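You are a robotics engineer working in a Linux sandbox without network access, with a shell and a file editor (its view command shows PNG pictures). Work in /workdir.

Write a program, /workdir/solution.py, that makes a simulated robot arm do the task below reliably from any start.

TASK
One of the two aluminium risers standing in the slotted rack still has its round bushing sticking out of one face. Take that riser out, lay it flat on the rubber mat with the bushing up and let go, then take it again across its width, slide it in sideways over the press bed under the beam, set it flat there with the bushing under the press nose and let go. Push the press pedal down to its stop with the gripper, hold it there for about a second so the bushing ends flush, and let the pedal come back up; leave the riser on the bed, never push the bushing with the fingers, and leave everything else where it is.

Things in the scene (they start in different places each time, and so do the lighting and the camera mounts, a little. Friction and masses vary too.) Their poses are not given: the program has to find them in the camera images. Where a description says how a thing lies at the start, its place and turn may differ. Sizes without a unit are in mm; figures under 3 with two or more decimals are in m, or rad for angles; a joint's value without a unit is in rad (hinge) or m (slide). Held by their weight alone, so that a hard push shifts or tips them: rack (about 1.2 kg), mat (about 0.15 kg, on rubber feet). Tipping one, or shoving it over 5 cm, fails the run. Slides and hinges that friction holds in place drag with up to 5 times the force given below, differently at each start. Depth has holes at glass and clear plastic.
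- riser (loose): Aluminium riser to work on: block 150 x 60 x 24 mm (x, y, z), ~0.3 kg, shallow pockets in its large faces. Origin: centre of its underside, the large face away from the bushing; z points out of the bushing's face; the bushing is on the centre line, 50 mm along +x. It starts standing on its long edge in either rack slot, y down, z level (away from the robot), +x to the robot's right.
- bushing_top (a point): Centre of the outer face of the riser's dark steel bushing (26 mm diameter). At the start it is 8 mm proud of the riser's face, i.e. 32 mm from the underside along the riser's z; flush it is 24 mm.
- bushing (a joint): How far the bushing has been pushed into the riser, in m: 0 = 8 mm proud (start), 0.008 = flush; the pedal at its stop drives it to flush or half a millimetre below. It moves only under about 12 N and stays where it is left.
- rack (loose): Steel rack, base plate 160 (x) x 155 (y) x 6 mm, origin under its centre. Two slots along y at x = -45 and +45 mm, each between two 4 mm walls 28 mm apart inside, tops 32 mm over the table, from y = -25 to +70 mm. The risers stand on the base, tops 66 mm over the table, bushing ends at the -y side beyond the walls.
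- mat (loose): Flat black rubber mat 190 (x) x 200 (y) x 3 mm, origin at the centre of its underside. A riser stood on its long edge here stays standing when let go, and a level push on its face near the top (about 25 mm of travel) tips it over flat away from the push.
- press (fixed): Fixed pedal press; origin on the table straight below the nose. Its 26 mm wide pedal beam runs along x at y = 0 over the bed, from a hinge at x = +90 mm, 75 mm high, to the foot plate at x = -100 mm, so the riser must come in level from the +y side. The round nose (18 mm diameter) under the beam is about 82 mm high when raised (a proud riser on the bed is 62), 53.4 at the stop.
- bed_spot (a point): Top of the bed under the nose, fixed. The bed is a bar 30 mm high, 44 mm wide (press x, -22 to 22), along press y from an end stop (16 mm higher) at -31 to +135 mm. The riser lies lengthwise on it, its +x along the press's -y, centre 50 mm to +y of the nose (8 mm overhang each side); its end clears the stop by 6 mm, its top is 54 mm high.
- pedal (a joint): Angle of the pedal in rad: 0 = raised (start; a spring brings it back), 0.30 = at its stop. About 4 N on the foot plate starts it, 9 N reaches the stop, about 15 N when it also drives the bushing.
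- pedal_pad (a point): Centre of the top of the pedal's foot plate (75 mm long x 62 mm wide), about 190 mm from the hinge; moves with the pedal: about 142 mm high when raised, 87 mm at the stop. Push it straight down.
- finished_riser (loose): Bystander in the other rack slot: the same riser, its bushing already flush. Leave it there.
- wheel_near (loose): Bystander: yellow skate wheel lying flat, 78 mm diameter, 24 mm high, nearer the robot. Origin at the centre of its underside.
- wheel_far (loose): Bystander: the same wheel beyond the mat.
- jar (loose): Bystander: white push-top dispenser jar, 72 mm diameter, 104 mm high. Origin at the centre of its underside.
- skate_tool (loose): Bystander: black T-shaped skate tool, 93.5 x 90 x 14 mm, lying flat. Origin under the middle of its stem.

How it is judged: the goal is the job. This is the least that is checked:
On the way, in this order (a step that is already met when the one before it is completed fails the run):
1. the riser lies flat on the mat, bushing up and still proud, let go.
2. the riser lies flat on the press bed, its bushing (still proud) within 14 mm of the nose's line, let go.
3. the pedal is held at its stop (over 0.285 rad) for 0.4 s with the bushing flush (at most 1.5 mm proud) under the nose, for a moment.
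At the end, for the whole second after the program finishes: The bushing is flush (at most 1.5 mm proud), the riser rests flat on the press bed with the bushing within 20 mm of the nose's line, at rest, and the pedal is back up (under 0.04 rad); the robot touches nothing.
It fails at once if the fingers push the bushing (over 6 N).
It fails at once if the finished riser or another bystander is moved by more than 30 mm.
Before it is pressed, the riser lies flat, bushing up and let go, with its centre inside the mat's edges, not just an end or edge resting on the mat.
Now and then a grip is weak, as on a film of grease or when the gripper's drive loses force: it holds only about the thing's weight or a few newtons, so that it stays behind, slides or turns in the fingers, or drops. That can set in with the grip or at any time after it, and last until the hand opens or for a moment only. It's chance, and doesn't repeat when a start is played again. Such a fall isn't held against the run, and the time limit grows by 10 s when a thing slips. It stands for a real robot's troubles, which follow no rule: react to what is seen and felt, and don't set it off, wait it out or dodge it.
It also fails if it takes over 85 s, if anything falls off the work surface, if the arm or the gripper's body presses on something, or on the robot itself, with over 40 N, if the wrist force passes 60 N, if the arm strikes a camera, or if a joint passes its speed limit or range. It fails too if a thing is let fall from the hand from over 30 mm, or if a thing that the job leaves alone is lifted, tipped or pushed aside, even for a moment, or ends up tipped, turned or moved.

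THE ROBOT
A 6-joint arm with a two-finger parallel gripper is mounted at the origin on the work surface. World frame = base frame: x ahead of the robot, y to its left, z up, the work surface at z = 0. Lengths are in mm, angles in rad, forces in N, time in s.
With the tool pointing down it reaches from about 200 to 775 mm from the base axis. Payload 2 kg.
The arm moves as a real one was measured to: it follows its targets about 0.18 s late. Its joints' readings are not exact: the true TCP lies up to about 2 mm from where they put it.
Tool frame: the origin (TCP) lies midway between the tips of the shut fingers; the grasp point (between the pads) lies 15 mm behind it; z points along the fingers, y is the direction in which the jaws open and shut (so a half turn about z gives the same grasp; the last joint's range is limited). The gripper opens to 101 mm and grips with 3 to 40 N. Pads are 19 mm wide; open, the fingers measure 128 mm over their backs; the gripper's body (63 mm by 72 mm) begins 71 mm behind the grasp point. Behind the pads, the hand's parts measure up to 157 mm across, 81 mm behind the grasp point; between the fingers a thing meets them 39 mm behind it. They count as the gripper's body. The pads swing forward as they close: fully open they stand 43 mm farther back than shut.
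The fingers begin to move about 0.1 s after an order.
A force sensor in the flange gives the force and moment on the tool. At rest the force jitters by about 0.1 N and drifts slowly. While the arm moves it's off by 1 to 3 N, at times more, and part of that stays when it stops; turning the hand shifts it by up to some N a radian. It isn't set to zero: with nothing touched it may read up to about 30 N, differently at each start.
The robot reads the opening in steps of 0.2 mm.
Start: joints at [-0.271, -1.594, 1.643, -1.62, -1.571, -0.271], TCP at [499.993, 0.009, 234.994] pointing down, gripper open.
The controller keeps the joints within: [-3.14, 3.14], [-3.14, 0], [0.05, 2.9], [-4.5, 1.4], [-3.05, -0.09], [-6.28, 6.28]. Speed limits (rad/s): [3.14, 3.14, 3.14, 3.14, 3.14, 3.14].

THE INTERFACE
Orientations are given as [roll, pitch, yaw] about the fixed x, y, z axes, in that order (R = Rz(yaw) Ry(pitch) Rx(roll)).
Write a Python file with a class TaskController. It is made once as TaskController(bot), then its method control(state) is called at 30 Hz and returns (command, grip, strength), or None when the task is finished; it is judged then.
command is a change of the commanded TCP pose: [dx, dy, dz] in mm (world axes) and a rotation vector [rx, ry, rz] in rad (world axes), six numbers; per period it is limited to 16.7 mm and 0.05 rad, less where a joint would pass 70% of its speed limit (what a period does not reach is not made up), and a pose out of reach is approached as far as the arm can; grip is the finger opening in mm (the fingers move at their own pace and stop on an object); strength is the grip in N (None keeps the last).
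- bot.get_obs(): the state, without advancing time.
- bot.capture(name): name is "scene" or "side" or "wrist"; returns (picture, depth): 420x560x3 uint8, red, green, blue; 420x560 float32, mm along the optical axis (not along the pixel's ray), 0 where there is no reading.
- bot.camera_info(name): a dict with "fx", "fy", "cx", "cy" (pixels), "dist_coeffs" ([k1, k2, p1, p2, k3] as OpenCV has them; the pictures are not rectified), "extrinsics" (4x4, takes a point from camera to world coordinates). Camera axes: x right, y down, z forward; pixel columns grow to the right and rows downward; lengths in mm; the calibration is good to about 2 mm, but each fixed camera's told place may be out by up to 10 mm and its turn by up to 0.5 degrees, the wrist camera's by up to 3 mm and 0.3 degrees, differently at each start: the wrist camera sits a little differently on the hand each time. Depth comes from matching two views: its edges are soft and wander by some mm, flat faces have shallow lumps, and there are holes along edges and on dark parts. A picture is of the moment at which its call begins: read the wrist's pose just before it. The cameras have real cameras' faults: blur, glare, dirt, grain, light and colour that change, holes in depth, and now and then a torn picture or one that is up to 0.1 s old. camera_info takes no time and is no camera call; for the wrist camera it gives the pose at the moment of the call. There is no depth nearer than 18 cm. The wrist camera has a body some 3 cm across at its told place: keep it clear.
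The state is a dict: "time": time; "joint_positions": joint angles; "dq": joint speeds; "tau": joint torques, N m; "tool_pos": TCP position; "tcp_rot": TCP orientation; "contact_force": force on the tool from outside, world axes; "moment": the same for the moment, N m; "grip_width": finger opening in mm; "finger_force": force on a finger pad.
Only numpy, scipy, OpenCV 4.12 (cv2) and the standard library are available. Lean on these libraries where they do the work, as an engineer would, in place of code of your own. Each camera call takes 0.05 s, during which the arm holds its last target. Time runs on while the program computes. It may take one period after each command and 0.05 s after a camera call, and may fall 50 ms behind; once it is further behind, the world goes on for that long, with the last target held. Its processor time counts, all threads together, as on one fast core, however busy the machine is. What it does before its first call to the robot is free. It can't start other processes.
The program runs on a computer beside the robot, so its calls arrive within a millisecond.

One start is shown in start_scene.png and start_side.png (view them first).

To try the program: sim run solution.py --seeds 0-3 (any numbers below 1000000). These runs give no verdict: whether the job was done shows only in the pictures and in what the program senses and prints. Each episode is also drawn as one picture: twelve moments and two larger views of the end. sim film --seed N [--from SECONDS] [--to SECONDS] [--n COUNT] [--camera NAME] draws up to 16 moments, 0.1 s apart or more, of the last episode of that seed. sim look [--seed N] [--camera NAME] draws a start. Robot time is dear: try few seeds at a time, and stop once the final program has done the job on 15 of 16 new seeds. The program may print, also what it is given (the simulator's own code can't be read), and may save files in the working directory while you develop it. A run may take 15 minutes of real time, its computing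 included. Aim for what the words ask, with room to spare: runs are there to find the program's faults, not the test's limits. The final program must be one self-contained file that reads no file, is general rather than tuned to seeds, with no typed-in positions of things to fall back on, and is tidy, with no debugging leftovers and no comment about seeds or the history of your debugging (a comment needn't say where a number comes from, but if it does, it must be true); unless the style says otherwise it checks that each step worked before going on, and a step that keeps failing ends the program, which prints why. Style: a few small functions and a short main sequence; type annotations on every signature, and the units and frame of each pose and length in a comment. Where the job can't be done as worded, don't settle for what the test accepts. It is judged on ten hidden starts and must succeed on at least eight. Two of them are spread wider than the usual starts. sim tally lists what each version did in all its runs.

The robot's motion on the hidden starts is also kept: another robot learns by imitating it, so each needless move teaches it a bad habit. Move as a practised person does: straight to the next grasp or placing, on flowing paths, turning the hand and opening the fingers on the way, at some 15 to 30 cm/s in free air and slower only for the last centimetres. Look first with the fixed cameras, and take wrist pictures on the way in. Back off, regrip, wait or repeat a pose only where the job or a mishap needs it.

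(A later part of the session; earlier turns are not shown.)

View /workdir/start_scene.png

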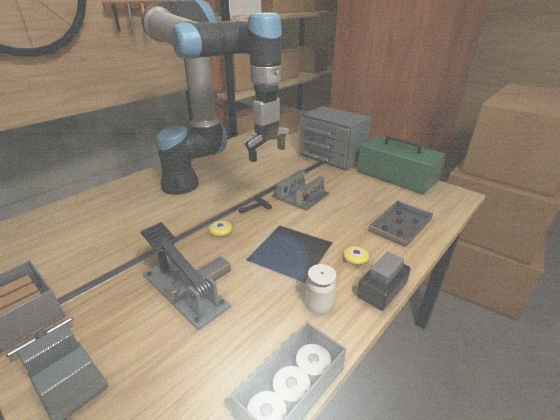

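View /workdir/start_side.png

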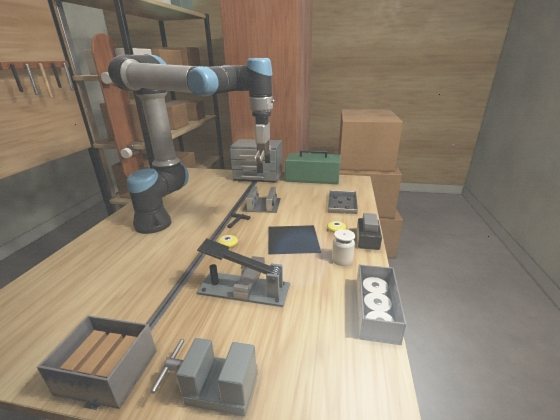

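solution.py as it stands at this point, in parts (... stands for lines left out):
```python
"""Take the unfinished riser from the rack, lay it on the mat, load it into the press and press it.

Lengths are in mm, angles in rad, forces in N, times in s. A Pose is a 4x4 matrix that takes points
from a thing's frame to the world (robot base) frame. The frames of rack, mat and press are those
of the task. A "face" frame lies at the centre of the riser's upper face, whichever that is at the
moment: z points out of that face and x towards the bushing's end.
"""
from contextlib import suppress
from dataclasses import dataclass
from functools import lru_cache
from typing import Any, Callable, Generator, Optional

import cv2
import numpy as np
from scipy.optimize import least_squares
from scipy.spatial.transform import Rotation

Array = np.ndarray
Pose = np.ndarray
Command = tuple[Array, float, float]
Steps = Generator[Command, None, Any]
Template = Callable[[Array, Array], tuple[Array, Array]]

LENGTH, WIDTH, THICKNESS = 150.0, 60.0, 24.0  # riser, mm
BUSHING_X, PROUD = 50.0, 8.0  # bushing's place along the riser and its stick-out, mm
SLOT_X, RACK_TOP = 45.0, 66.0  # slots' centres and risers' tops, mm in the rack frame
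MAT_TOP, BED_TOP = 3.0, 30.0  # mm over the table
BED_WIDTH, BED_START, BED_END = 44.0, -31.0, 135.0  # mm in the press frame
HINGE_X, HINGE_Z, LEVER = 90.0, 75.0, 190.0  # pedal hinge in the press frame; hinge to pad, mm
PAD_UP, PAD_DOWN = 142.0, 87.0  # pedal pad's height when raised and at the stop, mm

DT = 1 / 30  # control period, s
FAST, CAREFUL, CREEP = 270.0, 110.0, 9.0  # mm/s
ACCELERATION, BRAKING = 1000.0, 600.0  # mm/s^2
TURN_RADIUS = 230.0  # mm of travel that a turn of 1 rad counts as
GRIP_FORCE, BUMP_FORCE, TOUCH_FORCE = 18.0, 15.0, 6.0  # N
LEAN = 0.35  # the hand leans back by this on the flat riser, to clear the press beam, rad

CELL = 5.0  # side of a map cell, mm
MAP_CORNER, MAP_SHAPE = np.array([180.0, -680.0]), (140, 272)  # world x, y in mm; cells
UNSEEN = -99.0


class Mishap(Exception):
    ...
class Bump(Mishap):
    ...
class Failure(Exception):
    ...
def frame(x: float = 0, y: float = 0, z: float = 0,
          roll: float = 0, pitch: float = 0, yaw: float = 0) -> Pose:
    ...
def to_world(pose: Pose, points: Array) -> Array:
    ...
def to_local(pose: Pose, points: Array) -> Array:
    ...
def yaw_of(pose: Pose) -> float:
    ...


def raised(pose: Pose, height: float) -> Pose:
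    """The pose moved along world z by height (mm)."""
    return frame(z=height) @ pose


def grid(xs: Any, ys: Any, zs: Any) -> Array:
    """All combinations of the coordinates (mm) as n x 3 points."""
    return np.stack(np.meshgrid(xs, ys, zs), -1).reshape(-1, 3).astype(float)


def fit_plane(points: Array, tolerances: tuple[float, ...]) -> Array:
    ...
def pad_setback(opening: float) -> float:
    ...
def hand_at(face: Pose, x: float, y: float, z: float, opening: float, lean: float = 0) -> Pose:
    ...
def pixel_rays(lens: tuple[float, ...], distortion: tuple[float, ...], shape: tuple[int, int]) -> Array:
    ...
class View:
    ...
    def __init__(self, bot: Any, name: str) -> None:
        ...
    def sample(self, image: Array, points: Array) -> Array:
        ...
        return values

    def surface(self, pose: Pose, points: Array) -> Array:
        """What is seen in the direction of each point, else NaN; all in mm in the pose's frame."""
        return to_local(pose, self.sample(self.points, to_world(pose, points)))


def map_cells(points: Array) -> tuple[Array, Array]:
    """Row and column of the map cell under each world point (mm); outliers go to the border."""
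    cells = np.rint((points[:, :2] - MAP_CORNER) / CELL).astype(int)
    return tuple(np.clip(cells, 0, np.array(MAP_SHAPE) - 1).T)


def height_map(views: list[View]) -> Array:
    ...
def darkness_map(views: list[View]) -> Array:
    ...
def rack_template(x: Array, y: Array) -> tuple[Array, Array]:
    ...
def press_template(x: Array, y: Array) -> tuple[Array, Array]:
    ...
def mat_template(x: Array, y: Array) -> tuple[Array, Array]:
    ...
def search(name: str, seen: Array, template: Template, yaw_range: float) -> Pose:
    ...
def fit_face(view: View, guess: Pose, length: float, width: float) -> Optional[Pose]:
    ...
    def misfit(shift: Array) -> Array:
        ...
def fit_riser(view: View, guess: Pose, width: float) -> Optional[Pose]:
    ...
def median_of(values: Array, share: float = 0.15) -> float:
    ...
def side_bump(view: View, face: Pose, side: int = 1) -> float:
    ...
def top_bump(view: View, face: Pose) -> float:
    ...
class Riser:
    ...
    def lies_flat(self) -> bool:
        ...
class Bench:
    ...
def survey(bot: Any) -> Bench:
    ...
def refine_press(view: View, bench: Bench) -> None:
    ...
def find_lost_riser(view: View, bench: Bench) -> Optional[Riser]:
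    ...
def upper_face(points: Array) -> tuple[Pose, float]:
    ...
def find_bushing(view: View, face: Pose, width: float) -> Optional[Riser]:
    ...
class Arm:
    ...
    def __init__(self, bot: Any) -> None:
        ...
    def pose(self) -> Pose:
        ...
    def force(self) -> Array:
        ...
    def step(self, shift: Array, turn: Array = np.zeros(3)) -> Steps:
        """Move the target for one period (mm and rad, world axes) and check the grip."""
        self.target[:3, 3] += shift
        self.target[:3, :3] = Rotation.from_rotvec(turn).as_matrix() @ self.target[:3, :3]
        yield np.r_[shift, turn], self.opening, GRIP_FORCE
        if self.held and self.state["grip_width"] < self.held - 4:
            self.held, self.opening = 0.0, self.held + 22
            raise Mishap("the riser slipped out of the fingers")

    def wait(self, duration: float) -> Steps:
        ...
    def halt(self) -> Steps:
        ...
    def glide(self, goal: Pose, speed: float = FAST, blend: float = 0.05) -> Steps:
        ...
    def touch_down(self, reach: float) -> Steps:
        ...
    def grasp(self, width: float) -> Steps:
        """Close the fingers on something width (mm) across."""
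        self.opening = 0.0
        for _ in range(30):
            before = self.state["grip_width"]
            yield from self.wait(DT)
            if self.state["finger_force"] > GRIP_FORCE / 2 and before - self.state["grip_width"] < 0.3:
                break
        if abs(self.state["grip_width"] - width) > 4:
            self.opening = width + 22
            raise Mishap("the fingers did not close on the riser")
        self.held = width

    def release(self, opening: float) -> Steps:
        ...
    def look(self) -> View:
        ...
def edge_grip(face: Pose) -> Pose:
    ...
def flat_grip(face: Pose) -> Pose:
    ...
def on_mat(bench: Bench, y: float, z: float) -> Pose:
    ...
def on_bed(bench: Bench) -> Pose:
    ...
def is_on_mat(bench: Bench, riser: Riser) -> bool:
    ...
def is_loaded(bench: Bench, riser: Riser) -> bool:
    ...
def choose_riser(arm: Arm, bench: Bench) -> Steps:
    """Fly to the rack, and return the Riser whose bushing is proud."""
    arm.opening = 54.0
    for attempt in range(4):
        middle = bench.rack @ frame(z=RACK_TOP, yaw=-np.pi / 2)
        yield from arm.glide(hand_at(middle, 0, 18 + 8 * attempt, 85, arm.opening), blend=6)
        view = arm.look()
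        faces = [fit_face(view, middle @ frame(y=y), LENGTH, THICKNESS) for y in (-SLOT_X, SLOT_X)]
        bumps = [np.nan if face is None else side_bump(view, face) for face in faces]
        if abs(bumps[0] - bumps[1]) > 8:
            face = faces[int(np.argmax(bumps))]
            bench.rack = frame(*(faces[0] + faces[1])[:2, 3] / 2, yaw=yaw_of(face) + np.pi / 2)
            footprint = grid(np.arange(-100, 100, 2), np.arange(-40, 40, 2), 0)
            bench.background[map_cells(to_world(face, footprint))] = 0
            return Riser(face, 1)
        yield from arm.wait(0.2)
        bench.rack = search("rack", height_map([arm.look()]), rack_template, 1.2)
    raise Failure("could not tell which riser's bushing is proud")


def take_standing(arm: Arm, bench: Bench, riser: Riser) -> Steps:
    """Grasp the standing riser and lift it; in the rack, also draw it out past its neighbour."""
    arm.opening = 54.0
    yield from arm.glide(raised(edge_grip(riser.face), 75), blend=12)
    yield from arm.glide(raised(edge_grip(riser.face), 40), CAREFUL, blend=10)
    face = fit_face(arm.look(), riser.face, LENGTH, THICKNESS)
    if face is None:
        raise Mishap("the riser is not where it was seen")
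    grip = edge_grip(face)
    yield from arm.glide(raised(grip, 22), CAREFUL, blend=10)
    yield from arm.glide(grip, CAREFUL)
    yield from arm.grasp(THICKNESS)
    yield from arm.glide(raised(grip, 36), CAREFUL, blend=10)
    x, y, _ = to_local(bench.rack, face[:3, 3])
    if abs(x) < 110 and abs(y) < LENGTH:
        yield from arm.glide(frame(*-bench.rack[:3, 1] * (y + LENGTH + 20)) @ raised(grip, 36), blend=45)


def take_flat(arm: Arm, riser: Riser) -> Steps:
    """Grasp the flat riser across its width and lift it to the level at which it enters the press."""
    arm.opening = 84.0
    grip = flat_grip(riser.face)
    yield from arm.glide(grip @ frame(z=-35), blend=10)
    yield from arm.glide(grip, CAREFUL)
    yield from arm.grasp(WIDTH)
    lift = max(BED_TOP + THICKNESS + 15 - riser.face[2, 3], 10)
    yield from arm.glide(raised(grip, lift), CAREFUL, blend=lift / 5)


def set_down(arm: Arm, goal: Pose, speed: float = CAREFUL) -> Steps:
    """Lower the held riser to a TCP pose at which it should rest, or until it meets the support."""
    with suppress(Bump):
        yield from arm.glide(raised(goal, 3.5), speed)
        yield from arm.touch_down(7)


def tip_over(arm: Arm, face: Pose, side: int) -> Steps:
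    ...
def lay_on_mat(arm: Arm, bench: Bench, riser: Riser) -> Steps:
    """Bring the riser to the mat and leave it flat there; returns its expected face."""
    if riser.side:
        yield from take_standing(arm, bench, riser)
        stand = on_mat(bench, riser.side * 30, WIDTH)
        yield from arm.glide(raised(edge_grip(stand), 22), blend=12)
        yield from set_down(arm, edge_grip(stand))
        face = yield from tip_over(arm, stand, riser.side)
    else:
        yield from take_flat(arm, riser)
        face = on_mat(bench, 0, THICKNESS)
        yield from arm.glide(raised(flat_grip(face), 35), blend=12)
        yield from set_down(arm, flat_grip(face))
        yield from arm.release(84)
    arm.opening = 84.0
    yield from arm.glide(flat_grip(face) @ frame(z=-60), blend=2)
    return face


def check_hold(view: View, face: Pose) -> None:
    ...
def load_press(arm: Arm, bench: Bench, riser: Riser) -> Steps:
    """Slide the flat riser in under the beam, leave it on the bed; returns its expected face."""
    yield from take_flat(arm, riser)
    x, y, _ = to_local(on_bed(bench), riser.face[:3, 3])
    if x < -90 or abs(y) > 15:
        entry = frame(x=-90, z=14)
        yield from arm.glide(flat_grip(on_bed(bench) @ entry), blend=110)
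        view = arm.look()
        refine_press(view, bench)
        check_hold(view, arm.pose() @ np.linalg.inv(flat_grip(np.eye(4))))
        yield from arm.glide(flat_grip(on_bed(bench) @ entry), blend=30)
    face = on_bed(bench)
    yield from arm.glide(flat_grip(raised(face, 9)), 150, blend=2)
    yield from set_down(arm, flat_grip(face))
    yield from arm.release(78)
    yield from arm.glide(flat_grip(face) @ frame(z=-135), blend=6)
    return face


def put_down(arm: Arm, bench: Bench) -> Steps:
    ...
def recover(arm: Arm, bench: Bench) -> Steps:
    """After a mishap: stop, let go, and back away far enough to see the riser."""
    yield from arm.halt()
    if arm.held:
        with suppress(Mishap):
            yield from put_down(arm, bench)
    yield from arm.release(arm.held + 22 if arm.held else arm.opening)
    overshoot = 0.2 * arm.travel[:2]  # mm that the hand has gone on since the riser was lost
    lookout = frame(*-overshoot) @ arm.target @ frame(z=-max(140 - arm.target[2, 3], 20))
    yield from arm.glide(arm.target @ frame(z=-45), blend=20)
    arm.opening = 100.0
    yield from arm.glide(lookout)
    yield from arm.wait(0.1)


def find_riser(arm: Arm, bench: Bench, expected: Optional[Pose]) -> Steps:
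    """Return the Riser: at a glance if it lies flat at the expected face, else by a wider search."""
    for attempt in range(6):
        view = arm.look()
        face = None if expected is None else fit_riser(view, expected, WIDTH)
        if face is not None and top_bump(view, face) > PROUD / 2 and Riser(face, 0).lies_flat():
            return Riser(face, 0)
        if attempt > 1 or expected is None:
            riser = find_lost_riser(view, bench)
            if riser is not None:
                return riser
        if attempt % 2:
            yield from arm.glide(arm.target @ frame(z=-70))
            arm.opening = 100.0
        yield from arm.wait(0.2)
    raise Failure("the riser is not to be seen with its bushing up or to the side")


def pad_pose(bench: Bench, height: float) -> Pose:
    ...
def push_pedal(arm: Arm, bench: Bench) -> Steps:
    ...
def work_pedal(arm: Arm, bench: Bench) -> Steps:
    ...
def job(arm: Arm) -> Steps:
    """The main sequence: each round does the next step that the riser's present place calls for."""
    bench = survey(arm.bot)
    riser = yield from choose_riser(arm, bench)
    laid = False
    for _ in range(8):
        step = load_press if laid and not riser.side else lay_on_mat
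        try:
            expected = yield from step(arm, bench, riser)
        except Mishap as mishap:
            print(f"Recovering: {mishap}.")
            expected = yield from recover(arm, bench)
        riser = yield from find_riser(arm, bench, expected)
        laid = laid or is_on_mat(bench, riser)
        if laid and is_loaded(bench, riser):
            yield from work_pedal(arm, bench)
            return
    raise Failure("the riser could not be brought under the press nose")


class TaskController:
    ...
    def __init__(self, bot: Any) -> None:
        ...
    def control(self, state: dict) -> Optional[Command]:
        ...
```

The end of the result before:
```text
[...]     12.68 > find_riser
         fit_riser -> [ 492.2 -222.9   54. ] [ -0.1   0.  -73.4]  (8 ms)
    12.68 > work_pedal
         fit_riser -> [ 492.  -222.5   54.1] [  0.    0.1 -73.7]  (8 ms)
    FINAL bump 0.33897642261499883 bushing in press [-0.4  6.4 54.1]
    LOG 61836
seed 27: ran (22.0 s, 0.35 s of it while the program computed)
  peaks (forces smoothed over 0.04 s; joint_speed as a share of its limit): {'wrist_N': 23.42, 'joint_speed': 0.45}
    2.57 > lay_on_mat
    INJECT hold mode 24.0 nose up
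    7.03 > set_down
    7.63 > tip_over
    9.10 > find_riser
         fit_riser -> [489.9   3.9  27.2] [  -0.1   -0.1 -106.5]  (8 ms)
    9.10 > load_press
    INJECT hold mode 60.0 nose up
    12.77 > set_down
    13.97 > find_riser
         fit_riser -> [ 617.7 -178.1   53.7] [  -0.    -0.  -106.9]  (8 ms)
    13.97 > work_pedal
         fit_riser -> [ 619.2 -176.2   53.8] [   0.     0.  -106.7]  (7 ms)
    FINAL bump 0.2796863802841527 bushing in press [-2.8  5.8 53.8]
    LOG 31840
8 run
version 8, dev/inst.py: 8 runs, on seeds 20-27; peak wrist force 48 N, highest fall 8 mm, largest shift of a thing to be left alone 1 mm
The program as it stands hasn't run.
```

```bash
cd /workdir; cat > dev/ed4.py <<'E'
s=open('solution.py').read()
def rep(a,b,n=1):
    global s
    assert s.count(a)==n,(a,s.count(a))
    s=s.replace(a,b)
rep("= 18.0, 15.0, 6.0  # N","= 15.0, 15.0, 6.0  # N\nEDGE_OPENING, FLAT_OPENING, FULL_OPENING = 54.0, 84.0, 100.0  # for the two grasps and to see, mm")
rep("speed: float = CAREFUL) -> Steps:\n    \"\"\"Lower the held riser to a TCP pose at which it should rest, or until it meets the support.","speed: float = 70) -> Steps:\n    \"\"\"Lower the held riser at speed (mm/s) to a TCP pose of rest, or until it meets the support.")
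s=s.replace("arm.opening = 54.0","arm.opening = EDGE_OPENING").replace("arm.opening = 84.0","arm.opening = FLAT_OPENING").replace("release(84)","release(FLAT_OPENING)").replace("arm.opening = 100.0","arm.opening = FULL_OPENING")
rep("release(78)","release(WIDTH + CLEARANCE)")
rep("self.held + 22","self.held + CLEARANCE"); rep("width + 22","width + CLEARANCE"); rep("arm.held + 22","arm.held + CLEARANCE")
rep("LEAN = 0.35","CLEARANCE = 20.0  # how much wider than a thing the fingers open to let go of it, mm\nLEAN = 0.35")
rep('''    face = fit_face(arm.look(), riser.face, LENGTH, THICKNESS)
    if face is None:
        raise Mishap("the riser is not where it was seen")
''','''    closer = fit_face(arm.look(), riser.face, LENGTH, THICKNESS)
    face = riser.face if closer is None else closer
''')
rep('''            yield from work_pedal(arm, bench)
            return''','''            yield from work_pedal(arm, bench)
            print("Done: the bushing is pressed and the pedal is back up.")
            return''')
rep('''of the task. A "face"''','''of the task; the numbers given to frame(), hand_at(), raised() and grid() are mm and rad in the
frame that they are applied to. A "face"''')
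rep('''A "face" frame lies at the centre of the riser's upper face, whichever that is at the
moment: z points out of that face and x towards the bushing's end.''','''A "face" frame lies at the centre of the riser's upper face,
whichever that is at the moment: z points out of that face and x towards the bushing's end.''')
rep("def map_cells(points: Array) -> tuple[Array, Array]:","def map_cells(points: Array) -> tuple[Array, ...]:")
rep("def grid(xs: Any, ys: Any, zs: Any)","def grid(xs: ArrayLike, ys: ArrayLike, zs: ArrayLike)")
rep("from scipy.optimize","from numpy.typing import ArrayLike\nfrom scipy.optimize")
rep("Command = tuple[Array, float, float]","Command = tuple[Array, float, float]  # pose change (mm, rad; world), opening (mm), grip (N)")
rep("Steps = Generator[Command, None, Any]","Steps = Generator[Command, None, Any]  # a move: one command a period, then perhaps a result")
open('solution.py','w').write(s)
E
python3 dev/ed4.py; awk 'length>105' solution.py; wc -l solution.py; sed -n '1,60p;335,720p' solution.py
```

```text
749 solution.py
"""Take the unfinished riser from the rack, lay it on the mat, load it into the press and press it.

Lengths are in mm, angles in rad, forces in N, times in s. A Pose is a 4x4 matrix that takes points
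from a thing's frame to the world (robot base) frame. The frames of rack, mat and press are those
of the task; the numbers given to frame(), hand_at(), raised() and grid() are mm and rad in the
frame that they are applied to. A "face" frame lies at the centre of the riser's upper face,
whichever that is at the moment: z points out of that face and x towards the bushing's end.
"""
from contextlib import suppress
from dataclasses import dataclass
from functools import lru_cache
from typing import Any, Callable, Generator, Optional

import cv2
import numpy as np
from numpy.typing import ArrayLike
from scipy.optimize import least_squares
from scipy.spatial.transform import Rotation

Array = np.ndarray
Pose = np.ndarray
Command = tuple[Array, float, float]  # pose change (mm, rad; world), opening (mm), grip (N)
Steps = Generator[Command, None, Any]  # a move: one command a period, then perhaps a result
Template = Callable[[Array, Array], tuple[Array, Array]]

LENGTH, WIDTH, THICKNESS = 150.0, 60.0, 24.0  # riser, mm
BUSHING_X, PROUD = 50.0, 8.0  # bushing's place along the riser and its stick-out, mm
SLOT_X, RACK_TOP = 45.0, 66.0  # slots' centres and risers' tops, mm in the rack frame
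MAT_TOP, BED_TOP = 3.0, 30.0  # mm over the table
BED_WIDTH, BED_START, BED_END = 44.0, -31.0, 135.0  # mm in the press frame
HINGE_X, HINGE_Z, LEVER = 90.0, 75.0, 190.0  # pedal hinge in the press frame; hinge to pad, mm
PAD_UP, PAD_DOWN = 142.0, 87.0  # pedal pad's height when raised and at the stop, mm

DT = 1 / 30  # control period, s
FAST, CAREFUL, CREEP = 270.0, 110.0, 9.0  # mm/s
ACCELERATION, BRAKING = 1000.0, 600.0  # mm/s^2
TURN_RADIUS = 230.0  # mm of travel that a turn of 1 rad counts as
GRIP_FORCE, BUMP_FORCE, TOUCH_FORCE = 15.0, 15.0, 6.0  # N
EDGE_OPENING, FLAT_OPENING, FULL_OPENING = 54.0, 84.0, 100.0  # for the two grasps and to see, mm
CLEARANCE = 20.0  # how much wider than a thing the fingers open to let go of it, mm
LEAN = 0.35  # the hand leans back by this on the flat riser, to clear the press beam, rad

CELL = 5.0  # side of a map cell, mm
MAP_CORNER, MAP_SHAPE = np.array([180.0, -680.0]), (140, 272)  # world x, y in mm; cells
UNSEEN = -99.0


class Mishap(Exception):
    """A step went wrong in a way that a new look and another try may mend."""


class Bump(Mishap):
    """The hand, or what it holds, ran into something."""


class Failure(Exception):
    """The job cannot go on."""


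# ---------------------------------------------------------------- geometry

def find_lost_riser(view: View, bench: Bench) -> Optional[Riser]:
    """The riser wherever it fell: the largest upward face that was not there at the start."""
    points = view.points[view.solid]
    points = points[(points[:, 2] > 12) & (points[:, 2] < 125)]
    points = points[points[:, 2] > cv2.dilate(bench.background, np.ones((3, 3)))[map_cells(points)] + 10]
    cells, new = map_cells(points), np.zeros(MAP_SHAPE, np.uint8)
    new[cells] = 1
    count, labels, stats, _ = cv2.connectedComponentsWithStats(
        cv2.morphologyEx(new, cv2.MORPH_OPEN, np.ones((3, 3))))
    for label in 1 + np.argsort(-stats[1:count, cv2.CC_STAT_AREA])[:3]:
        face, width = upper_face(points[labels[cells] == label])
        face = fit_riser(view, face, width)
        riser = None if face is None else find_bushing(view, face, width)
        if riser is not None:
            return riser
    return None


def upper_face(points: Array) -> tuple[Pose, float]:
    """Rough pose and width (mm) of the riser's upward face among its world points (mm)."""
    triples = points[np.random.default_rng(0).integers(len(points), size=(150, 3))]
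    normals = np.cross(triples[:, 1] - triples[:, 0], triples[:, 2] - triples[:, 0])
    normals /= np.linalg.norm(normals, axis=1, keepdims=True) + 1e-9
    near = np.abs(points @ normals.T - (triples[:, 0] * normals).sum(1)) < 2
    points = points[near[:, np.argmax(near.sum(0) * (np.abs(normals[:, 2]) > 0.75))]]
    along, _, up = np.linalg.svd(points - points.mean(0), full_matrices=False)[2]
    face = frame(*points.mean(0))
    up = up * np.sign(up[2])
    face[:3, :3] = np.c_[along, np.cross(up, along), up]
    low, high = np.percentile(to_local(face, points), [1, 99], axis=0)
    return face @ frame(*(low + high) / 2), WIDTH if high[1] - low[1] > 40 else THICKNESS


def find_bushing(view: View, face: Pose, width: float) -> Optional[Riser]:
    """Settle which end and side of a fitted face the proud bushing is on; None if it isn't seen."""
    ends = (face, face @ frame(yaw=np.pi))
    if width == WIDTH:
        options = [(top_bump(view, end), Riser(end, 0)) for end in ends]
    else:
        options = [(side_bump(view, end, side), Riser(end, side)) for end in ends for side in (1, -1)]
    bump, riser = max(options, key=lambda option: option[0])
    return riser if bump > 4 else None


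# ---------------------------------------------------------------- moving

class Arm:
    """Smooth, guarded motion. The moves are generators that yield one command a period."""

    def __init__(self, bot: Any) -> None:
        self.bot = bot
        self.state = bot.get_obs()
        self.target = self.pose()  # commanded TCP pose
        self.velocity = np.zeros(6)  # world; mm/s, and rad/s times TURN_RADIUS
        self.travel = np.zeros(3)  # velocity of the latest glide, mm/s, world
        self.opening = float(self.state["grip_width"])  # commanded, mm
        self.held = 0.0  # width of what the fingers should be holding, mm
        self.rest_force = np.array(self.state["contact_force"])  # follows the sensor's offset, N

    def pose(self) -> Pose:
        """Measured TCP pose."""
        return frame(*self.state["tool_pos"], *self.state["tcp_rot"])

    def force(self) -> Array:
        """Contact force on the tool, N, world axes."""
        return self.state["contact_force"] - self.rest_force

    def step(self, shift: Array, turn: Array = np.zeros(3)) -> Steps:
        """Move the target for one period (mm and rad, world axes) and check the grip."""
        self.target[:3, 3] += shift
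        self.target[:3, :3] = Rotation.from_rotvec(turn).as_matrix() @ self.target[:3, :3]
        yield np.r_[shift, turn], self.opening, GRIP_FORCE
        if self.held and self.state["grip_width"] < self.held - 4:
            self.held, self.opening = 0.0, self.held + CLEARANCE
            raise Mishap("the riser slipped out of the fingers")

    def wait(self, duration: float) -> Steps:
        """Hold the target for a time (s)."""
        self.velocity[:] = 0
        for _ in range(round(duration / DT)):
            yield from self.step(np.zeros(3))

    def halt(self) -> Steps:
        """Pull the target, which runs ahead of the arm, back to where the arm is."""
        self.velocity[:] = 0
        back = self.state["tool_pos"] - self.target[:3, 3]
        parts = int(np.linalg.norm(back) / 14) + 1
        for _ in range(parts):
            yield from self.step(back / parts)

    def glide(self, goal: Pose, speed: float = FAST, blend: float = 0.05) -> Steps:
        """Head for a TCP pose at up to speed (mm/s); hand over to the next move blend (mm) short."""
        while True:
            turn = Rotation.from_matrix(goal[:3, :3] @ self.target[:3, :3].T).as_rotvec()
            way = np.r_[goal[:3, 3] - self.target[:3, 3], turn * TURN_RADIUS]
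            distance = max(np.linalg.norm(way[:3]), np.linalg.norm(way[3:]))
            if distance <= blend:
                return
            pace = min(speed, np.sqrt(2 * BRAKING * distance + (BRAKING * DT) ** 2) - BRAKING * DT / 2,
                       distance / DT)
            change = way / distance * pace - self.velocity
            size = max(np.linalg.norm(change[:3]), np.linalg.norm(change[3:]), 1e-9)
            self.velocity += change * min(1, ACCELERATION * DT / size)
            self.travel = self.velocity[:3].copy()
            yield from self.step(self.travel * DT, self.velocity[3:] * DT / TURN_RADIUS)
            if -self.force() @ self.travel > BUMP_FORCE * np.linalg.norm(self.travel):
                yield from self.halt()
                raise Bump("the hand bumped into something")
            self.rest_force += np.clip(0.1 * self.force(), -0.4, 0.4)

    def touch_down(self, reach: float) -> Steps:
        """Creep down by up to reach (mm) until something carries the load."""
        self.velocity[:] = 0
        for _ in range(int(reach / (CREEP * DT))):
            if self.force()[2] > TOUCH_FORCE:
                break
            yield from self.step(np.array([0, 0, -CREEP * DT]))
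        yield from self.halt()

    def grasp(self, width: float) -> Steps:
        """Close the fingers on something width (mm) across."""
        self.opening = 0.0
        for _ in range(30):
            before = self.state["grip_width"]
            yield from self.wait(DT)
            if self.state["finger_force"] > GRIP_FORCE / 2 and before - self.state["grip_width"] < 0.3:
                break
        if abs(self.state["grip_width"] - width) > 4:
            self.opening = width + CLEARANCE
            raise Mishap("the fingers did not close on the riser")
        self.held = width

    def release(self, opening: float) -> Steps:
        """Open the fingers to opening (mm); returns as soon as they are clear of what they held."""
        clear = min(self.state["grip_width"] + 6, opening - 1)
        self.held, self.opening = 0.0, opening
        for _ in range(30):
            if self.state["grip_width"] >= clear:
                break
            yield from self.wait(DT)

    def look(self) -> View:
        """A wrist picture."""
        return View(self.bot, "wrist")


# ---------------------------------------------------------------- the job

def edge_grip(face: Pose) -> Pose:
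    """TCP pose that holds a standing riser across its thickness, well clear of the bushing."""
    return hand_at(face, 5, 0, -25, THICKNESS)


def flat_grip(face: Pose) -> Pose:
    """TCP pose that holds a flat riser across its width."""
    return hand_at(face, 7, 0, -17.5, WIDTH, LEAN)


def on_mat(bench: Bench, y: float, z: float) -> Pose:
    """Face pose in line with the press bed, y (mm) beside the mat's centre and z (mm) over it."""
    return frame(*bench.mat[:2, 3], yaw=yaw_of(bench.press) - np.pi / 2) @ frame(0, y, MAT_TOP + z)


def on_bed(bench: Bench) -> Pose:
    """Face pose of the riser on the bed, a little shy of the end stop."""
    return bench.press @ frame(y=BUSHING_X + 1, z=BED_TOP + THICKNESS, yaw=-np.pi / 2)


def is_on_mat(bench: Bench, riser: Riser) -> bool:
    """Whether the riser lies flat, with its centre well inside the mat."""
    offset = to_local(bench.mat, riser.face[:3, 3]) - [0, 0, MAT_TOP + THICKNESS]
    return riser.lies_flat() and bool((np.abs(offset) < [55, 55, 4]).all())


def is_loaded(bench: Bench, riser: Riser) -> bool:
    """Whether the riser lies flat on the bed with its bushing under the nose."""
    x, y, z = to_local(bench.press, to_world(riser.face, np.array([BUSHING_X, 0, -THICKNESS])))
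    return riser.lies_flat() and np.hypot(x, y) < 8 and abs(z - BED_TOP) < 5


def choose_riser(arm: Arm, bench: Bench) -> Steps:
    """Fly to the rack, and return the Riser whose bushing is proud."""
    arm.opening = EDGE_OPENING
    for attempt in range(4):
        middle = bench.rack @ frame(z=RACK_TOP, yaw=-np.pi / 2)
        yield from arm.glide(hand_at(middle, 0, 18 + 8 * attempt, 85, arm.opening), blend=6)
        view = arm.look()
        faces = [fit_face(view, middle @ frame(y=y), LENGTH, THICKNESS) for y in (-SLOT_X, SLOT_X)]
        bumps = [np.nan if face is None else side_bump(view, face) for face in faces]
        if abs(bumps[0] - bumps[1]) > 8:
            face = faces[int(np.argmax(bumps))]
            bench.rack = frame(*(faces[0] + faces[1])[:2, 3] / 2, yaw=yaw_of(face) + np.pi / 2)
            footprint = grid(np.arange(-100, 100, 2), np.arange(-40, 40, 2), 0)
            bench.background[map_cells(to_world(face, footprint))] = 0
            return Riser(face, 1)
        yield from arm.wait(0.2)
        bench.rack = search("rack", height_map([arm.look()]), rack_template, 1.2)
    raise Failure("could not tell which riser's bushing is proud")


def take_standing(arm: Arm, bench: Bench, riser: Riser) -> Steps:
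    """Grasp the standing riser and lift it; in the rack, also draw it out past its neighbour."""
    arm.opening = EDGE_OPENING
    yield from arm.glide(raised(edge_grip(riser.face), 75), blend=12)
    yield from arm.glide(raised(edge_grip(riser.face), 40), CAREFUL, blend=10)
    closer = fit_face(arm.look(), riser.face, LENGTH, THICKNESS)
    face = riser.face if closer is None else closer
    grip = edge_grip(face)
    yield from arm.glide(raised(grip, 22), CAREFUL, blend=10)
    yield from arm.glide(grip, CAREFUL)
    yield from arm.grasp(THICKNESS)
    yield from arm.glide(raised(grip, 36), CAREFUL, blend=10)
    x, y, _ = to_local(bench.rack, face[:3, 3])
    if abs(x) < 110 and abs(y) < LENGTH:
        yield from arm.glide(frame(*-bench.rack[:3, 1] * (y + LENGTH + 20)) @ raised(grip, 36), blend=45)


def take_flat(arm: Arm, riser: Riser) -> Steps:
    """Grasp the flat riser across its width and lift it to the level at which it enters the press."""
    arm.opening = FLAT_OPENING
    grip = flat_grip(riser.face)
    yield from arm.glide(grip @ frame(z=-35), blend=10)
    yield from arm.glide(grip, CAREFUL)
    yield from arm.grasp(WIDTH)
    lift = max(BED_TOP + THICKNESS + 15 - riser.face[2, 3], 10)
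    yield from arm.glide(raised(grip, lift), CAREFUL, blend=lift / 5)


def set_down(arm: Arm, goal: Pose, speed: float = 70) -> Steps:
    """Lower the held riser at speed (mm/s) to a TCP pose of rest, or until it meets the support."""
    with suppress(Bump):
        yield from arm.glide(raised(goal, 3.5), speed)
        yield from arm.touch_down(7)


def tip_over(arm: Arm, face: Pose, side: int) -> Steps:
    """Let go of the standing riser and push it over with one finger; returns its expected face."""
    opening, push = 72.0, 28.0  # mm
    yield from arm.release(opening)
    y = -side * ((opening - THICKNESS) / 2 + push)
    yield from arm.glide(hand_at(face, 5, y / 3, -12, opening), 80, blend=5)
    yield from arm.glide(hand_at(face, 5, y, -12, opening), 80)
    return face @ frame(y=-side * (THICKNESS + WIDTH) / 2, z=THICKNESS - WIDTH)


def lay_on_mat(arm: Arm, bench: Bench, riser: Riser) -> Steps:
    """Bring the riser to the mat and leave it flat there; returns its expected face."""
    if riser.side:
        yield from take_standing(arm, bench, riser)
        stand = on_mat(bench, riser.side * 30, WIDTH)
        yield from arm.glide(raised(edge_grip(stand), 22), blend=12)
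        yield from set_down(arm, edge_grip(stand))
        face = yield from tip_over(arm, stand, riser.side)
    else:
        yield from take_flat(arm, riser)
        face = on_mat(bench, 0, THICKNESS)
        yield from arm.glide(raised(flat_grip(face), 35), blend=12)
        yield from set_down(arm, flat_grip(face))
        yield from arm.release(FLAT_OPENING)
    arm.opening = FLAT_OPENING
    yield from arm.glide(flat_grip(face) @ frame(z=-60), blend=2)
    return face


def check_hold(view: View, face: Pose) -> None:
    """Make sure that the front of the flat riser in the hand is not hanging below its face pose."""
    heights = view.surface(face, grid(np.arange(45, 68, 2), [-24, -21, -18, 18, 21, 24], 0))[:, 2]
    if np.mean(heights < -11) > 0.5:
        raise Mishap("the riser sagged in the fingers")


def load_press(arm: Arm, bench: Bench, riser: Riser) -> Steps:
    """Slide the flat riser in under the beam, leave it on the bed; returns its expected face."""
    yield from take_flat(arm, riser)
    x, y, _ = to_local(on_bed(bench), riser.face[:3, 3])
    if x < -90 or abs(y) > 15:
        entry = frame(x=-90, z=14)
        yield from arm.glide(flat_grip(on_bed(bench) @ entry), blend=110)
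        view = arm.look()
        refine_press(view, bench)
        check_hold(view, arm.pose() @ np.linalg.inv(flat_grip(np.eye(4))))
        yield from arm.glide(flat_grip(on_bed(bench) @ entry), blend=30)
    face = on_bed(bench)
    yield from arm.glide(flat_grip(raised(face, 9)), 150, blend=2)
    yield from set_down(arm, flat_grip(face))
    yield from arm.release(WIDTH + CLEARANCE)
    yield from arm.glide(flat_grip(face) @ frame(z=-135), blend=6)
    return face


def put_down(arm: Arm, bench: Bench) -> Steps:
    """Get rid of a badly held riser: on the bed if it is over it, else on the mat."""
    yield from arm.glide(frame(*-5 * arm.travel / (np.linalg.norm(arm.travel) + 1e-9)) @ arm.target)
    x, y, _ = to_local(on_bed(bench), arm.target[:3, 3])
    if x > -60 and abs(y) < 15:
        goal = flat_grip(on_bed(bench) @ frame(x=x - flat_grip(np.eye(4))[0, 3]))
    else:
        goal = (flat_grip(on_mat(bench, 0, THICKNESS)) if arm.held == WIDTH
                else edge_grip(on_mat(bench, 30, WIDTH)))
        yield from arm.glide(raised(arm.target, 20), CAREFUL, blend=5)
        yield from arm.glide(raised(goal, 45), blend=5)
    yield from set_down(arm, goal, 40)


def recover(arm: Arm, bench: Bench) -> Steps:
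    """After a mishap: stop, let go, and back away far enough to see the riser."""
    yield from arm.halt()
    if arm.held:
        with suppress(Mishap):
            yield from put_down(arm, bench)
    yield from arm.release(arm.held + CLEARANCE if arm.held else arm.opening)
    overshoot = 0.2 * arm.travel[:2]  # mm that the hand has gone on since the riser was lost
    lookout = frame(*-overshoot) @ arm.target @ frame(z=-max(140 - arm.target[2, 3], 20))
    yield from arm.glide(arm.target @ frame(z=-45), blend=20)
    arm.opening = FULL_OPENING
    yield from arm.glide(lookout)
    yield from arm.wait(0.1)


def find_riser(arm: Arm, bench: Bench, expected: Optional[Pose]) -> Steps:
    """Return the Riser: at a glance if it lies flat at the expected face, else by a wider search."""
    for attempt in range(6):
        view = arm.look()
        face = None if expected is None else fit_riser(view, expected, WIDTH)
        if face is not None and top_bump(view, face) > PROUD / 2 and Riser(face, 0).lies_flat():
            return Riser(face, 0)
        if attempt > 1 or expected is None:
            riser = find_lost_riser(view, bench)
            if riser is not None:
                return riser
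        if attempt % 2:
            yield from arm.glide(arm.target @ frame(z=-70))
            arm.opening = FULL_OPENING
        yield from arm.wait(0.2)
    raise Failure("the riser is not to be seen with its bushing up or to the side")


def pad_pose(bench: Bench, height: float) -> Pose:
    """TCP pose with the shut fingertips on the arc of the pedal pad, at a height (mm)."""
    x = HINGE_X - np.sqrt(LEVER ** 2 - (min(height, PAD_UP) - HINGE_Z) ** 2)
    return bench.press @ frame(x, 0, height, roll=np.pi, yaw=-np.pi / 2)


def push_pedal(arm: Arm, bench: Bench) -> Steps:
    """Follow the pad down until the force climbs at the stop; returns whether the bushing was felt."""
    height, trace = arm.target[2, 3], []
    while True:
        height -= DT * float(np.clip(5 * (height - PAD_DOWN - 1), 6, 70))
        yield from arm.step(pad_pose(bench, height)[:3, 3] - arm.target[:3, 3])
        trace.append((arm.state["tool_pos"][2] - PAD_DOWN, arm.force()[2]))
        gaps, forces = np.array(trace).T  # mm over the stop, N
        spring, driving = (median_of(forces[(gaps > low) & (gaps < high)], 0)
                           for low, high in ((22, 38), (5, 12)))
        at_stop = gaps[-1] < 4 and forces[-1] > driving + 5
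        if at_stop or forces[-1] > 45 or gaps[-1] < -7:
            break
    yield from arm.step(np.array([0, 0, 0.55 * (arm.state["tool_pos"][2] - height)]))
    return at_stop and driving > spring + 3


def work_pedal(arm: Arm, bench: Bench) -> Steps:
    """Push the pedal to its stop, hold it there for a second and let it come back up."""
    arm.opening = 0.0
    yield from arm.glide(pad_pose(bench, PAD_UP + 24), blend=16)
    yield from arm.glide(pad_pose(bench, PAD_UP + 5), CAREFUL, blend=4)
    pressed = yield from push_pedal(arm, bench)
    yield from arm.wait(1.1)
    yield from arm.glide(pad_pose(bench, PAD_UP - 18), CAREFUL, blend=10)
    yield from arm.glide(pad_pose(bench, PAD_UP + 25), CAREFUL)
    yield from arm.wait(0.2)
    if not pressed:
        raise Failure("the pedal did not drive the bushing down to the stop")
    pad = grid(np.arange(-96, -80), np.arange(-28, -12), PAD_UP)
    if median_of(arm.look().surface(bench.press, pad)[:, 2]) < PAD_UP - 8:
        raise Failure("the pedal did not come back up")


def job(arm: Arm) -> Steps:
    """The main sequence: each round does the next step that the riser's present place calls for."""
    bench = survey(arm.bot)
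    riser = yield from choose_riser(arm, bench)
    laid = False
    for _ in range(8):
        step = load_press if laid and not riser.side else lay_on_mat
        try:
```

```bash
cd /workdir; python3 - <<'E'
s=open('solution.py').read()
def rep(a,b):
    global s
    assert s.count(a)==1,a
    s=s.replace(a,b)
rep('''    yield from arm.halt()
    if arm.held:
        with suppress(Mishap):
            yield''','''    with suppress(Mishap):
        yield from arm.halt()
        if arm.held:
            yield''')
rep("np.arange(-28, -12), PAD_UP)","np.arange(-28, -12), PAD_UP)  # beside the fingers; press frame, mm")
rep("    pad = grid(np.arange(-96, -80), np.arange(-28, -12), PAD_UP)  # beside the fingers; press frame, mm","    pad = grid(np.arange(-96, -80), np.arange(-28, -12), PAD_UP)  # by the fingers; press frame, mm")
rep('''    points = points[points[:, 2] > cv2.dilate(bench.background, np.ones((3, 3)))[map_cells(points)] + 10]
''','''    before = cv2.dilate(bench.background, np.ones((3, 3)))
    points = points[points[:, 2] > before[map_cells(points)] + 10]
''')
rep('''        yield from arm.glide(frame(*-bench.rack[:3, 1] * (y + LENGTH + 20)) @ raised(grip, 36), blend=45)
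''','''        along_slot = frame(*-bench.rack[:3, 1] * (y + LENGTH + 20))
        yield from arm.glide(along_slot @ raised(grip, 36), blend=45)
''')
rep('''    yield from arm.step(np.array([0, 0, 0.55 *''','''    # Taking back about half of the target's lead leaves a few newtons to spare on the stop.
    yield from arm.step(np.array([0, 0, 0.55 *''')
open('solution.py','w').write(s)
E
sim run solution.py --seeds 100-107 | grep -v printed
```

```text
seed 100: ran (19.2 s, 0.35 s of it while the program computed)
  peaks (forces smoothed over 0.04 s; joint_speed as a share of its limit): {'wrist_N': 24.36, 'joint_speed': 0.36}
    Done: the bushing is pressed and the pedal is back up.
seed 101: ran (19.03 s, 0.35 s of it while the program computed)
  peaks (forces smoothed over 0.04 s; joint_speed as a share of its limit): {'wrist_N': 22.91, 'joint_speed': 0.52}
    Done: the bushing is pressed and the pedal is back up.
seed 102: ran (18.07 s, 0.36 s of it while the program computed)
  peaks (forces smoothed over 0.04 s; joint_speed as a share of its limit): {'wrist_N': 24.9, 'joint_speed': 0.51}
    Done: the bushing is pressed and the pedal is back up.
seed 103: ran (19.49 s, 0.34 s of it while the program computed)
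  peaks (forces smoothed over 0.04 s; joint_speed as a share of its limit): {'wrist_N': 24.25, 'joint_speed': 0.44}
    Done: the bushing is pressed and the pedal is back up.
seed 104: ran (19.04 s, 0.33 s of it while the program computed)
  peaks (forces smoothed over 0.04 s; joint_speed as a share of its limit): {'wrist_N': 25.49, 'joint_speed': 0.49}
    Done: the bushing is pressed and the pedal is back up.
seed 105: ran (18.86 s, 0.34 s of it while the program computed)
  peaks (forces smoothed over 0.04 s; joint_speed as a share of its limit): {'wrist_N': 26.0, 'joint_speed': 0.45}
    Done: the bushing is pressed and the pedal is back up.
seed 106: ran (19.19 s, 0.34 s of it while the program computed)
  peaks (forces smoothed over 0.04 s; joint_speed as a share of its limit): {'wrist_N': 24.47, 'joint_speed': 0.49}
    Done: the bushing is pressed and the pedal is back up.
seed 107: ran (18.86 s, 0.31 s of it while the program computed)
  peaks (forces smoothed over 0.04 s; joint_speed as a share of its limit): {'wrist_N': 24.03, 'joint_speed': 0.48}
    Done: the bushing is pressed and the pedal is back up.
seed 100 drawn, picture: /workdir/pics/film_57_100.png
seed 101 drawn, picture: /workdir/pics/film_57_101.png
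seed 102 drawn, picture: /workdir/pics/film_57_102.png
seed 103 drawn, picture: /workdir/pics/film_57_103.png
seed 104 drawn, picture: /workdir/pics/film_57_104.png
seed 105 drawn, picture: /workdir/pics/film_57_105.png
seed 106 drawn, picture: /workdir/pics/film_57_106.png
seed 107 drawn, picture: /workdir/pics/film_57_107.png
8 run
```

```bash
cd /workdir; sim run solution.py --seeds 108-115 | grep -v -e printed; sim tally | tail -3; python3 - <<'E'
import cv2,glob,numpy as np
F=[sorted(glob.glob('/workdir/pics/film_*_%d.png'%k))[-1] for k in range(100,116)]
T=[]
for f in F:
    im=cv2.imread(f); T.append(cv2.resize(im[675:1125],(800,300)))
cv2.imwrite('/workdir/pics/a.png',np.vstack([np.hstack(T[i:i+2]) for i in range(0,8,2)]))
cv2.imwrite('/workdir/pics/b.png',np.vstack([np.hstack(T[i:i+2]) for i in range(8,16,2)]))
E
```

View /workdir/pics/a.png

View /workdir/pics/b.png

```text
seed 108: ran (22.46 s, 0.34 s of it while the program computed)
  peaks (forces smoothed over 0.04 s; joint_speed as a share of its limit): {'wrist_N': 25.93, 'joint_speed': 0.51}
    Recovering: the riser slipped out of the fingers.
    Done: the bushing is pressed and the pedal is back up.
seed 109: ran (18.33 s, 0.35 s of it while the program computed)
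  peaks (forces smoothed over 0.04 s; joint_speed as a share of its limit): {'wrist_N': 25.5, 'joint_speed': 0.53}
    Done: the bushing is pressed and the pedal is back up.
seed 110: ran (21.51 s, 0.36 s of it while the program computed)
  peaks (forces smoothed over 0.04 s; joint_speed as a share of its limit): {'wrist_N': 25.59, 'joint_speed': 0.51}
    Recovering: the riser slipped out of the fingers.
    Done: the bushing is pressed and the pedal is back up.
seed 111: ran (18.69 s, 0.34 s of it while the program computed)
  peaks (forces smoothed over 0.04 s; joint_speed as a share of its limit): {'wrist_N': 23.13, 'joint_speed': 0.51}
    Done: the bushing is pressed and the pedal is back up.
seed 112: ran (19.28 s, 0.33 s of it while the program computed)
  peaks (forces smoothed over 0.04 s; joint_speed as a share of its limit): {'wrist_N': 24.34, 'joint_speed': 0.53}
    Done: the bushing is pressed and the pedal is back up.
seed 113: ran (19.62 s, 0.33 s of it while the program computed)
  peaks (forces smoothed over 0.04 s; joint_speed as a share of its limit): {'wrist_N': 23.43, 'joint_speed': 0.5}
    Done: the bushing is pressed and the pedal is back up.
seed 114: ran (19.08 s, 0.33 s of it while the program computed)
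  peaks (forces smoothed over 0.04 s; joint_speed as a share of its limit): {'wrist_N': 24.61, 'joint_speed': 0.5}
    Done: the bushing is pressed and the pedal is back up.
seed 115: ran (18.67 s, 0.32 s of it while the program computed)
  peaks (forces smoothed over 0.04 s; joint_speed as a share of its limit): {'wrist_N': 24.85, 'joint_speed': 0.48}
    Done: the bushing is pressed and the pedal is back up.
seed 108 drawn, picture: /workdir/pics/film_65_108.png
seed 109 drawn, picture: /workdir/pics/film_65_109.png
seed 110 drawn, picture: /workdir/pics/film_65_110.png
seed 111 drawn, picture: /workdir/pics/film_65_111.png
seed 112 drawn, picture: /workdir/pics/film_65_112.png
seed 113 drawn, picture: /workdir/pics/film_65_113.png
seed 114 drawn, picture: /workdir/pics/film_65_114.png
seed 115 drawn, picture: /workdir/pics/film_65_115.png
8 run
version 7, dev/inst.py: 8 runs, on seeds 12-19; peak wrist force 44 N, highest fall 30 mm, largest shift of a thing to be left alone 1 mm
version 8, dev/inst.py: 8 runs, on seeds 20-27; peak wrist force 48 N, highest fall 8 mm, largest shift of a thing to be left alone 1 mm
version 9, solution.py as it stands: 16 runs, on seeds 100-115; peak wrist force 26 N, highest fall 8 mm, largest shift of a thing to be left alone 3 mm
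```

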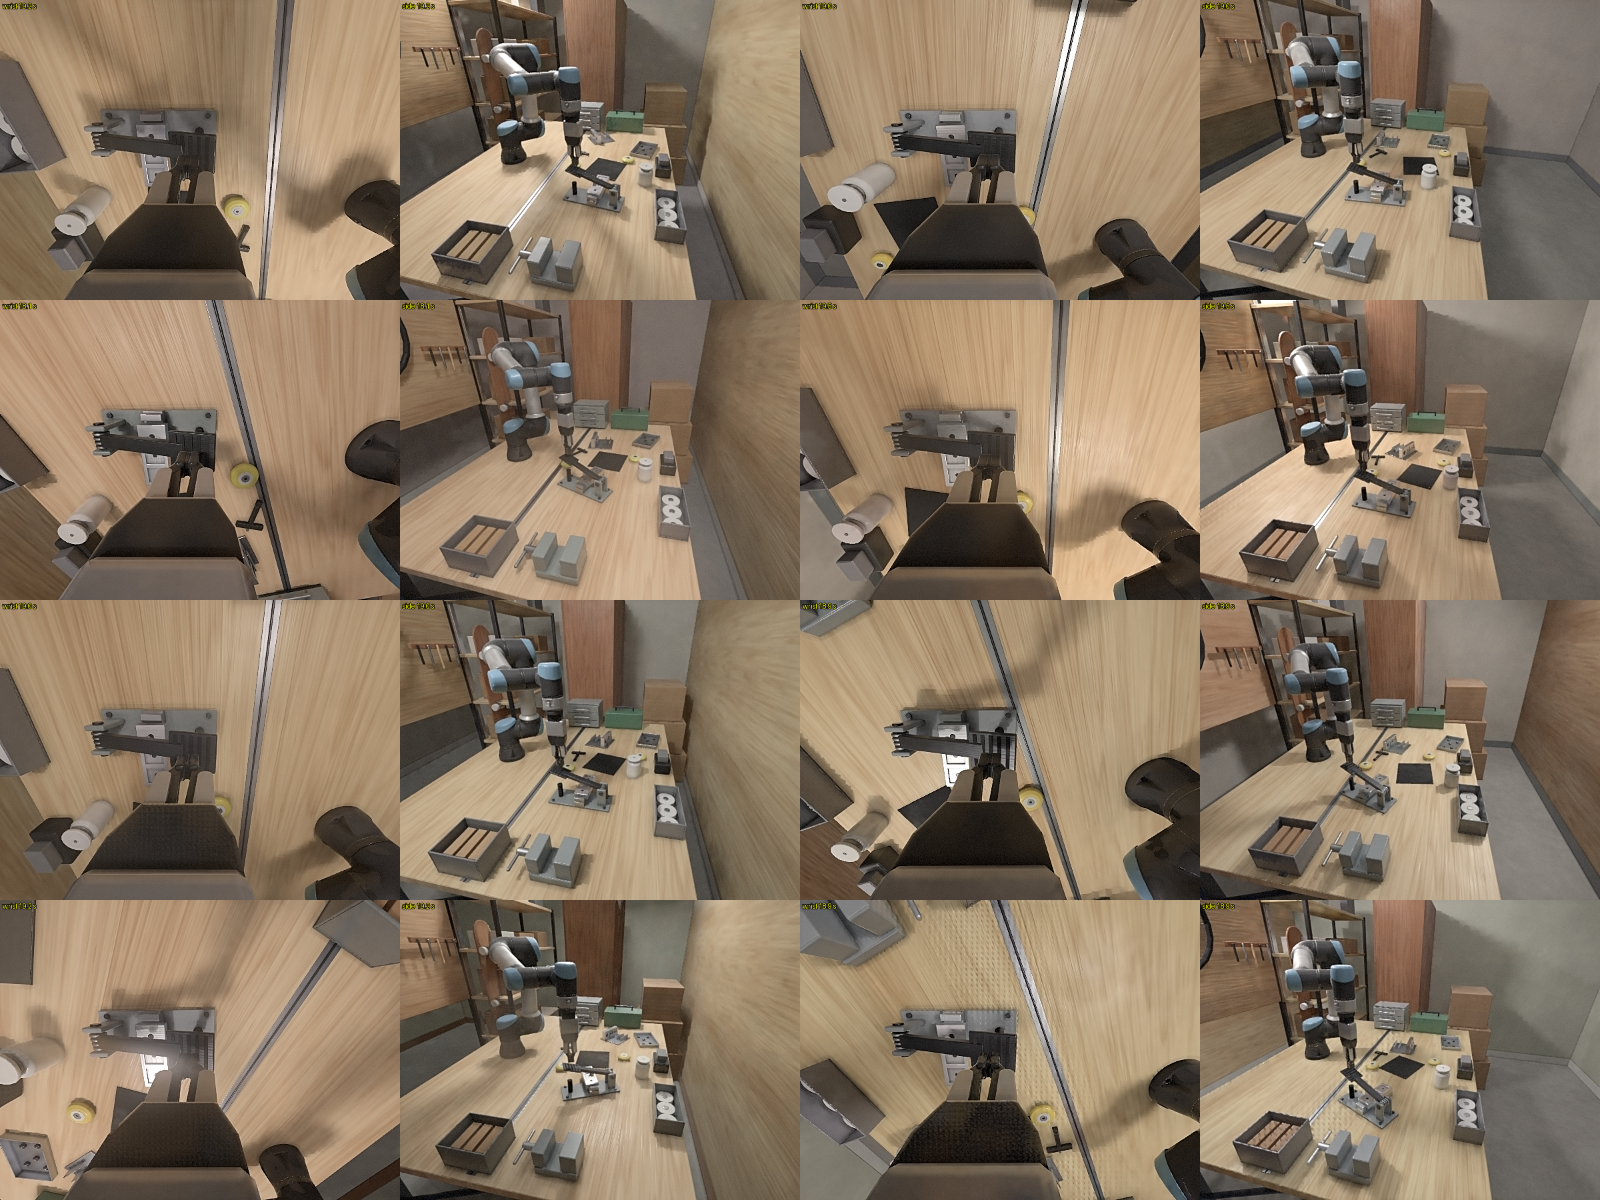

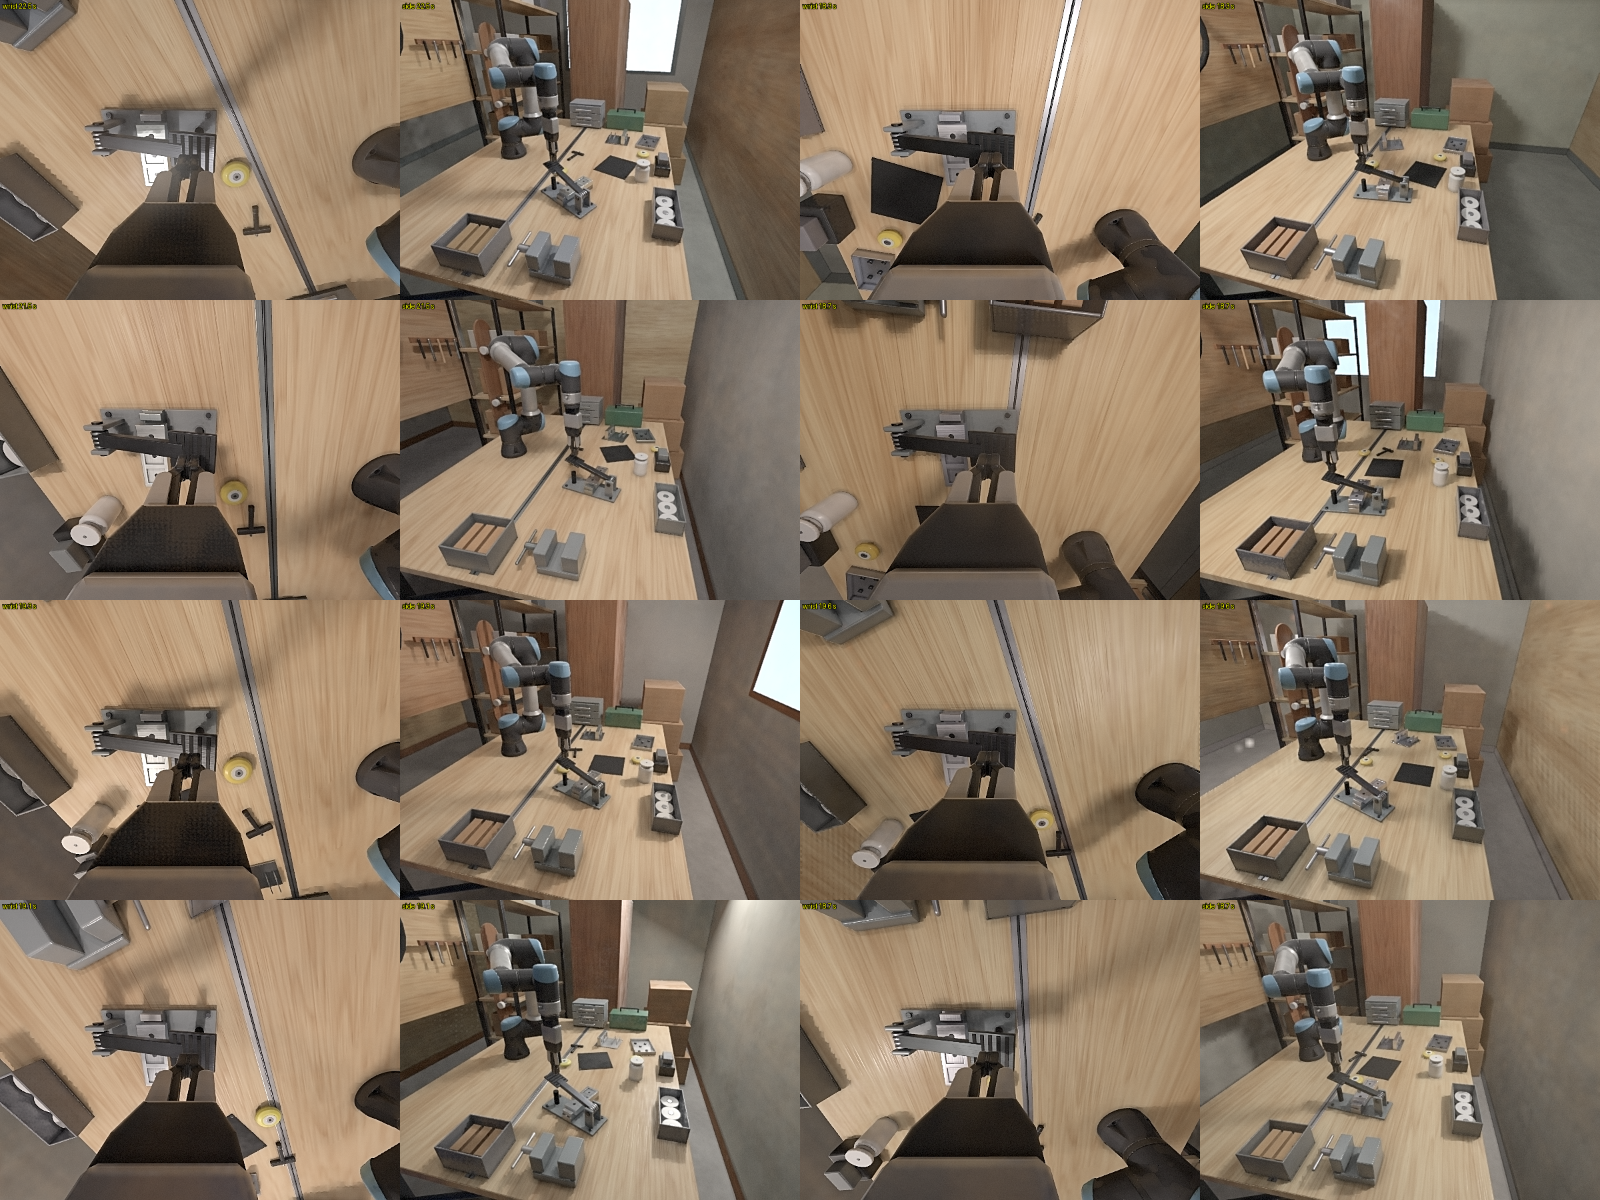

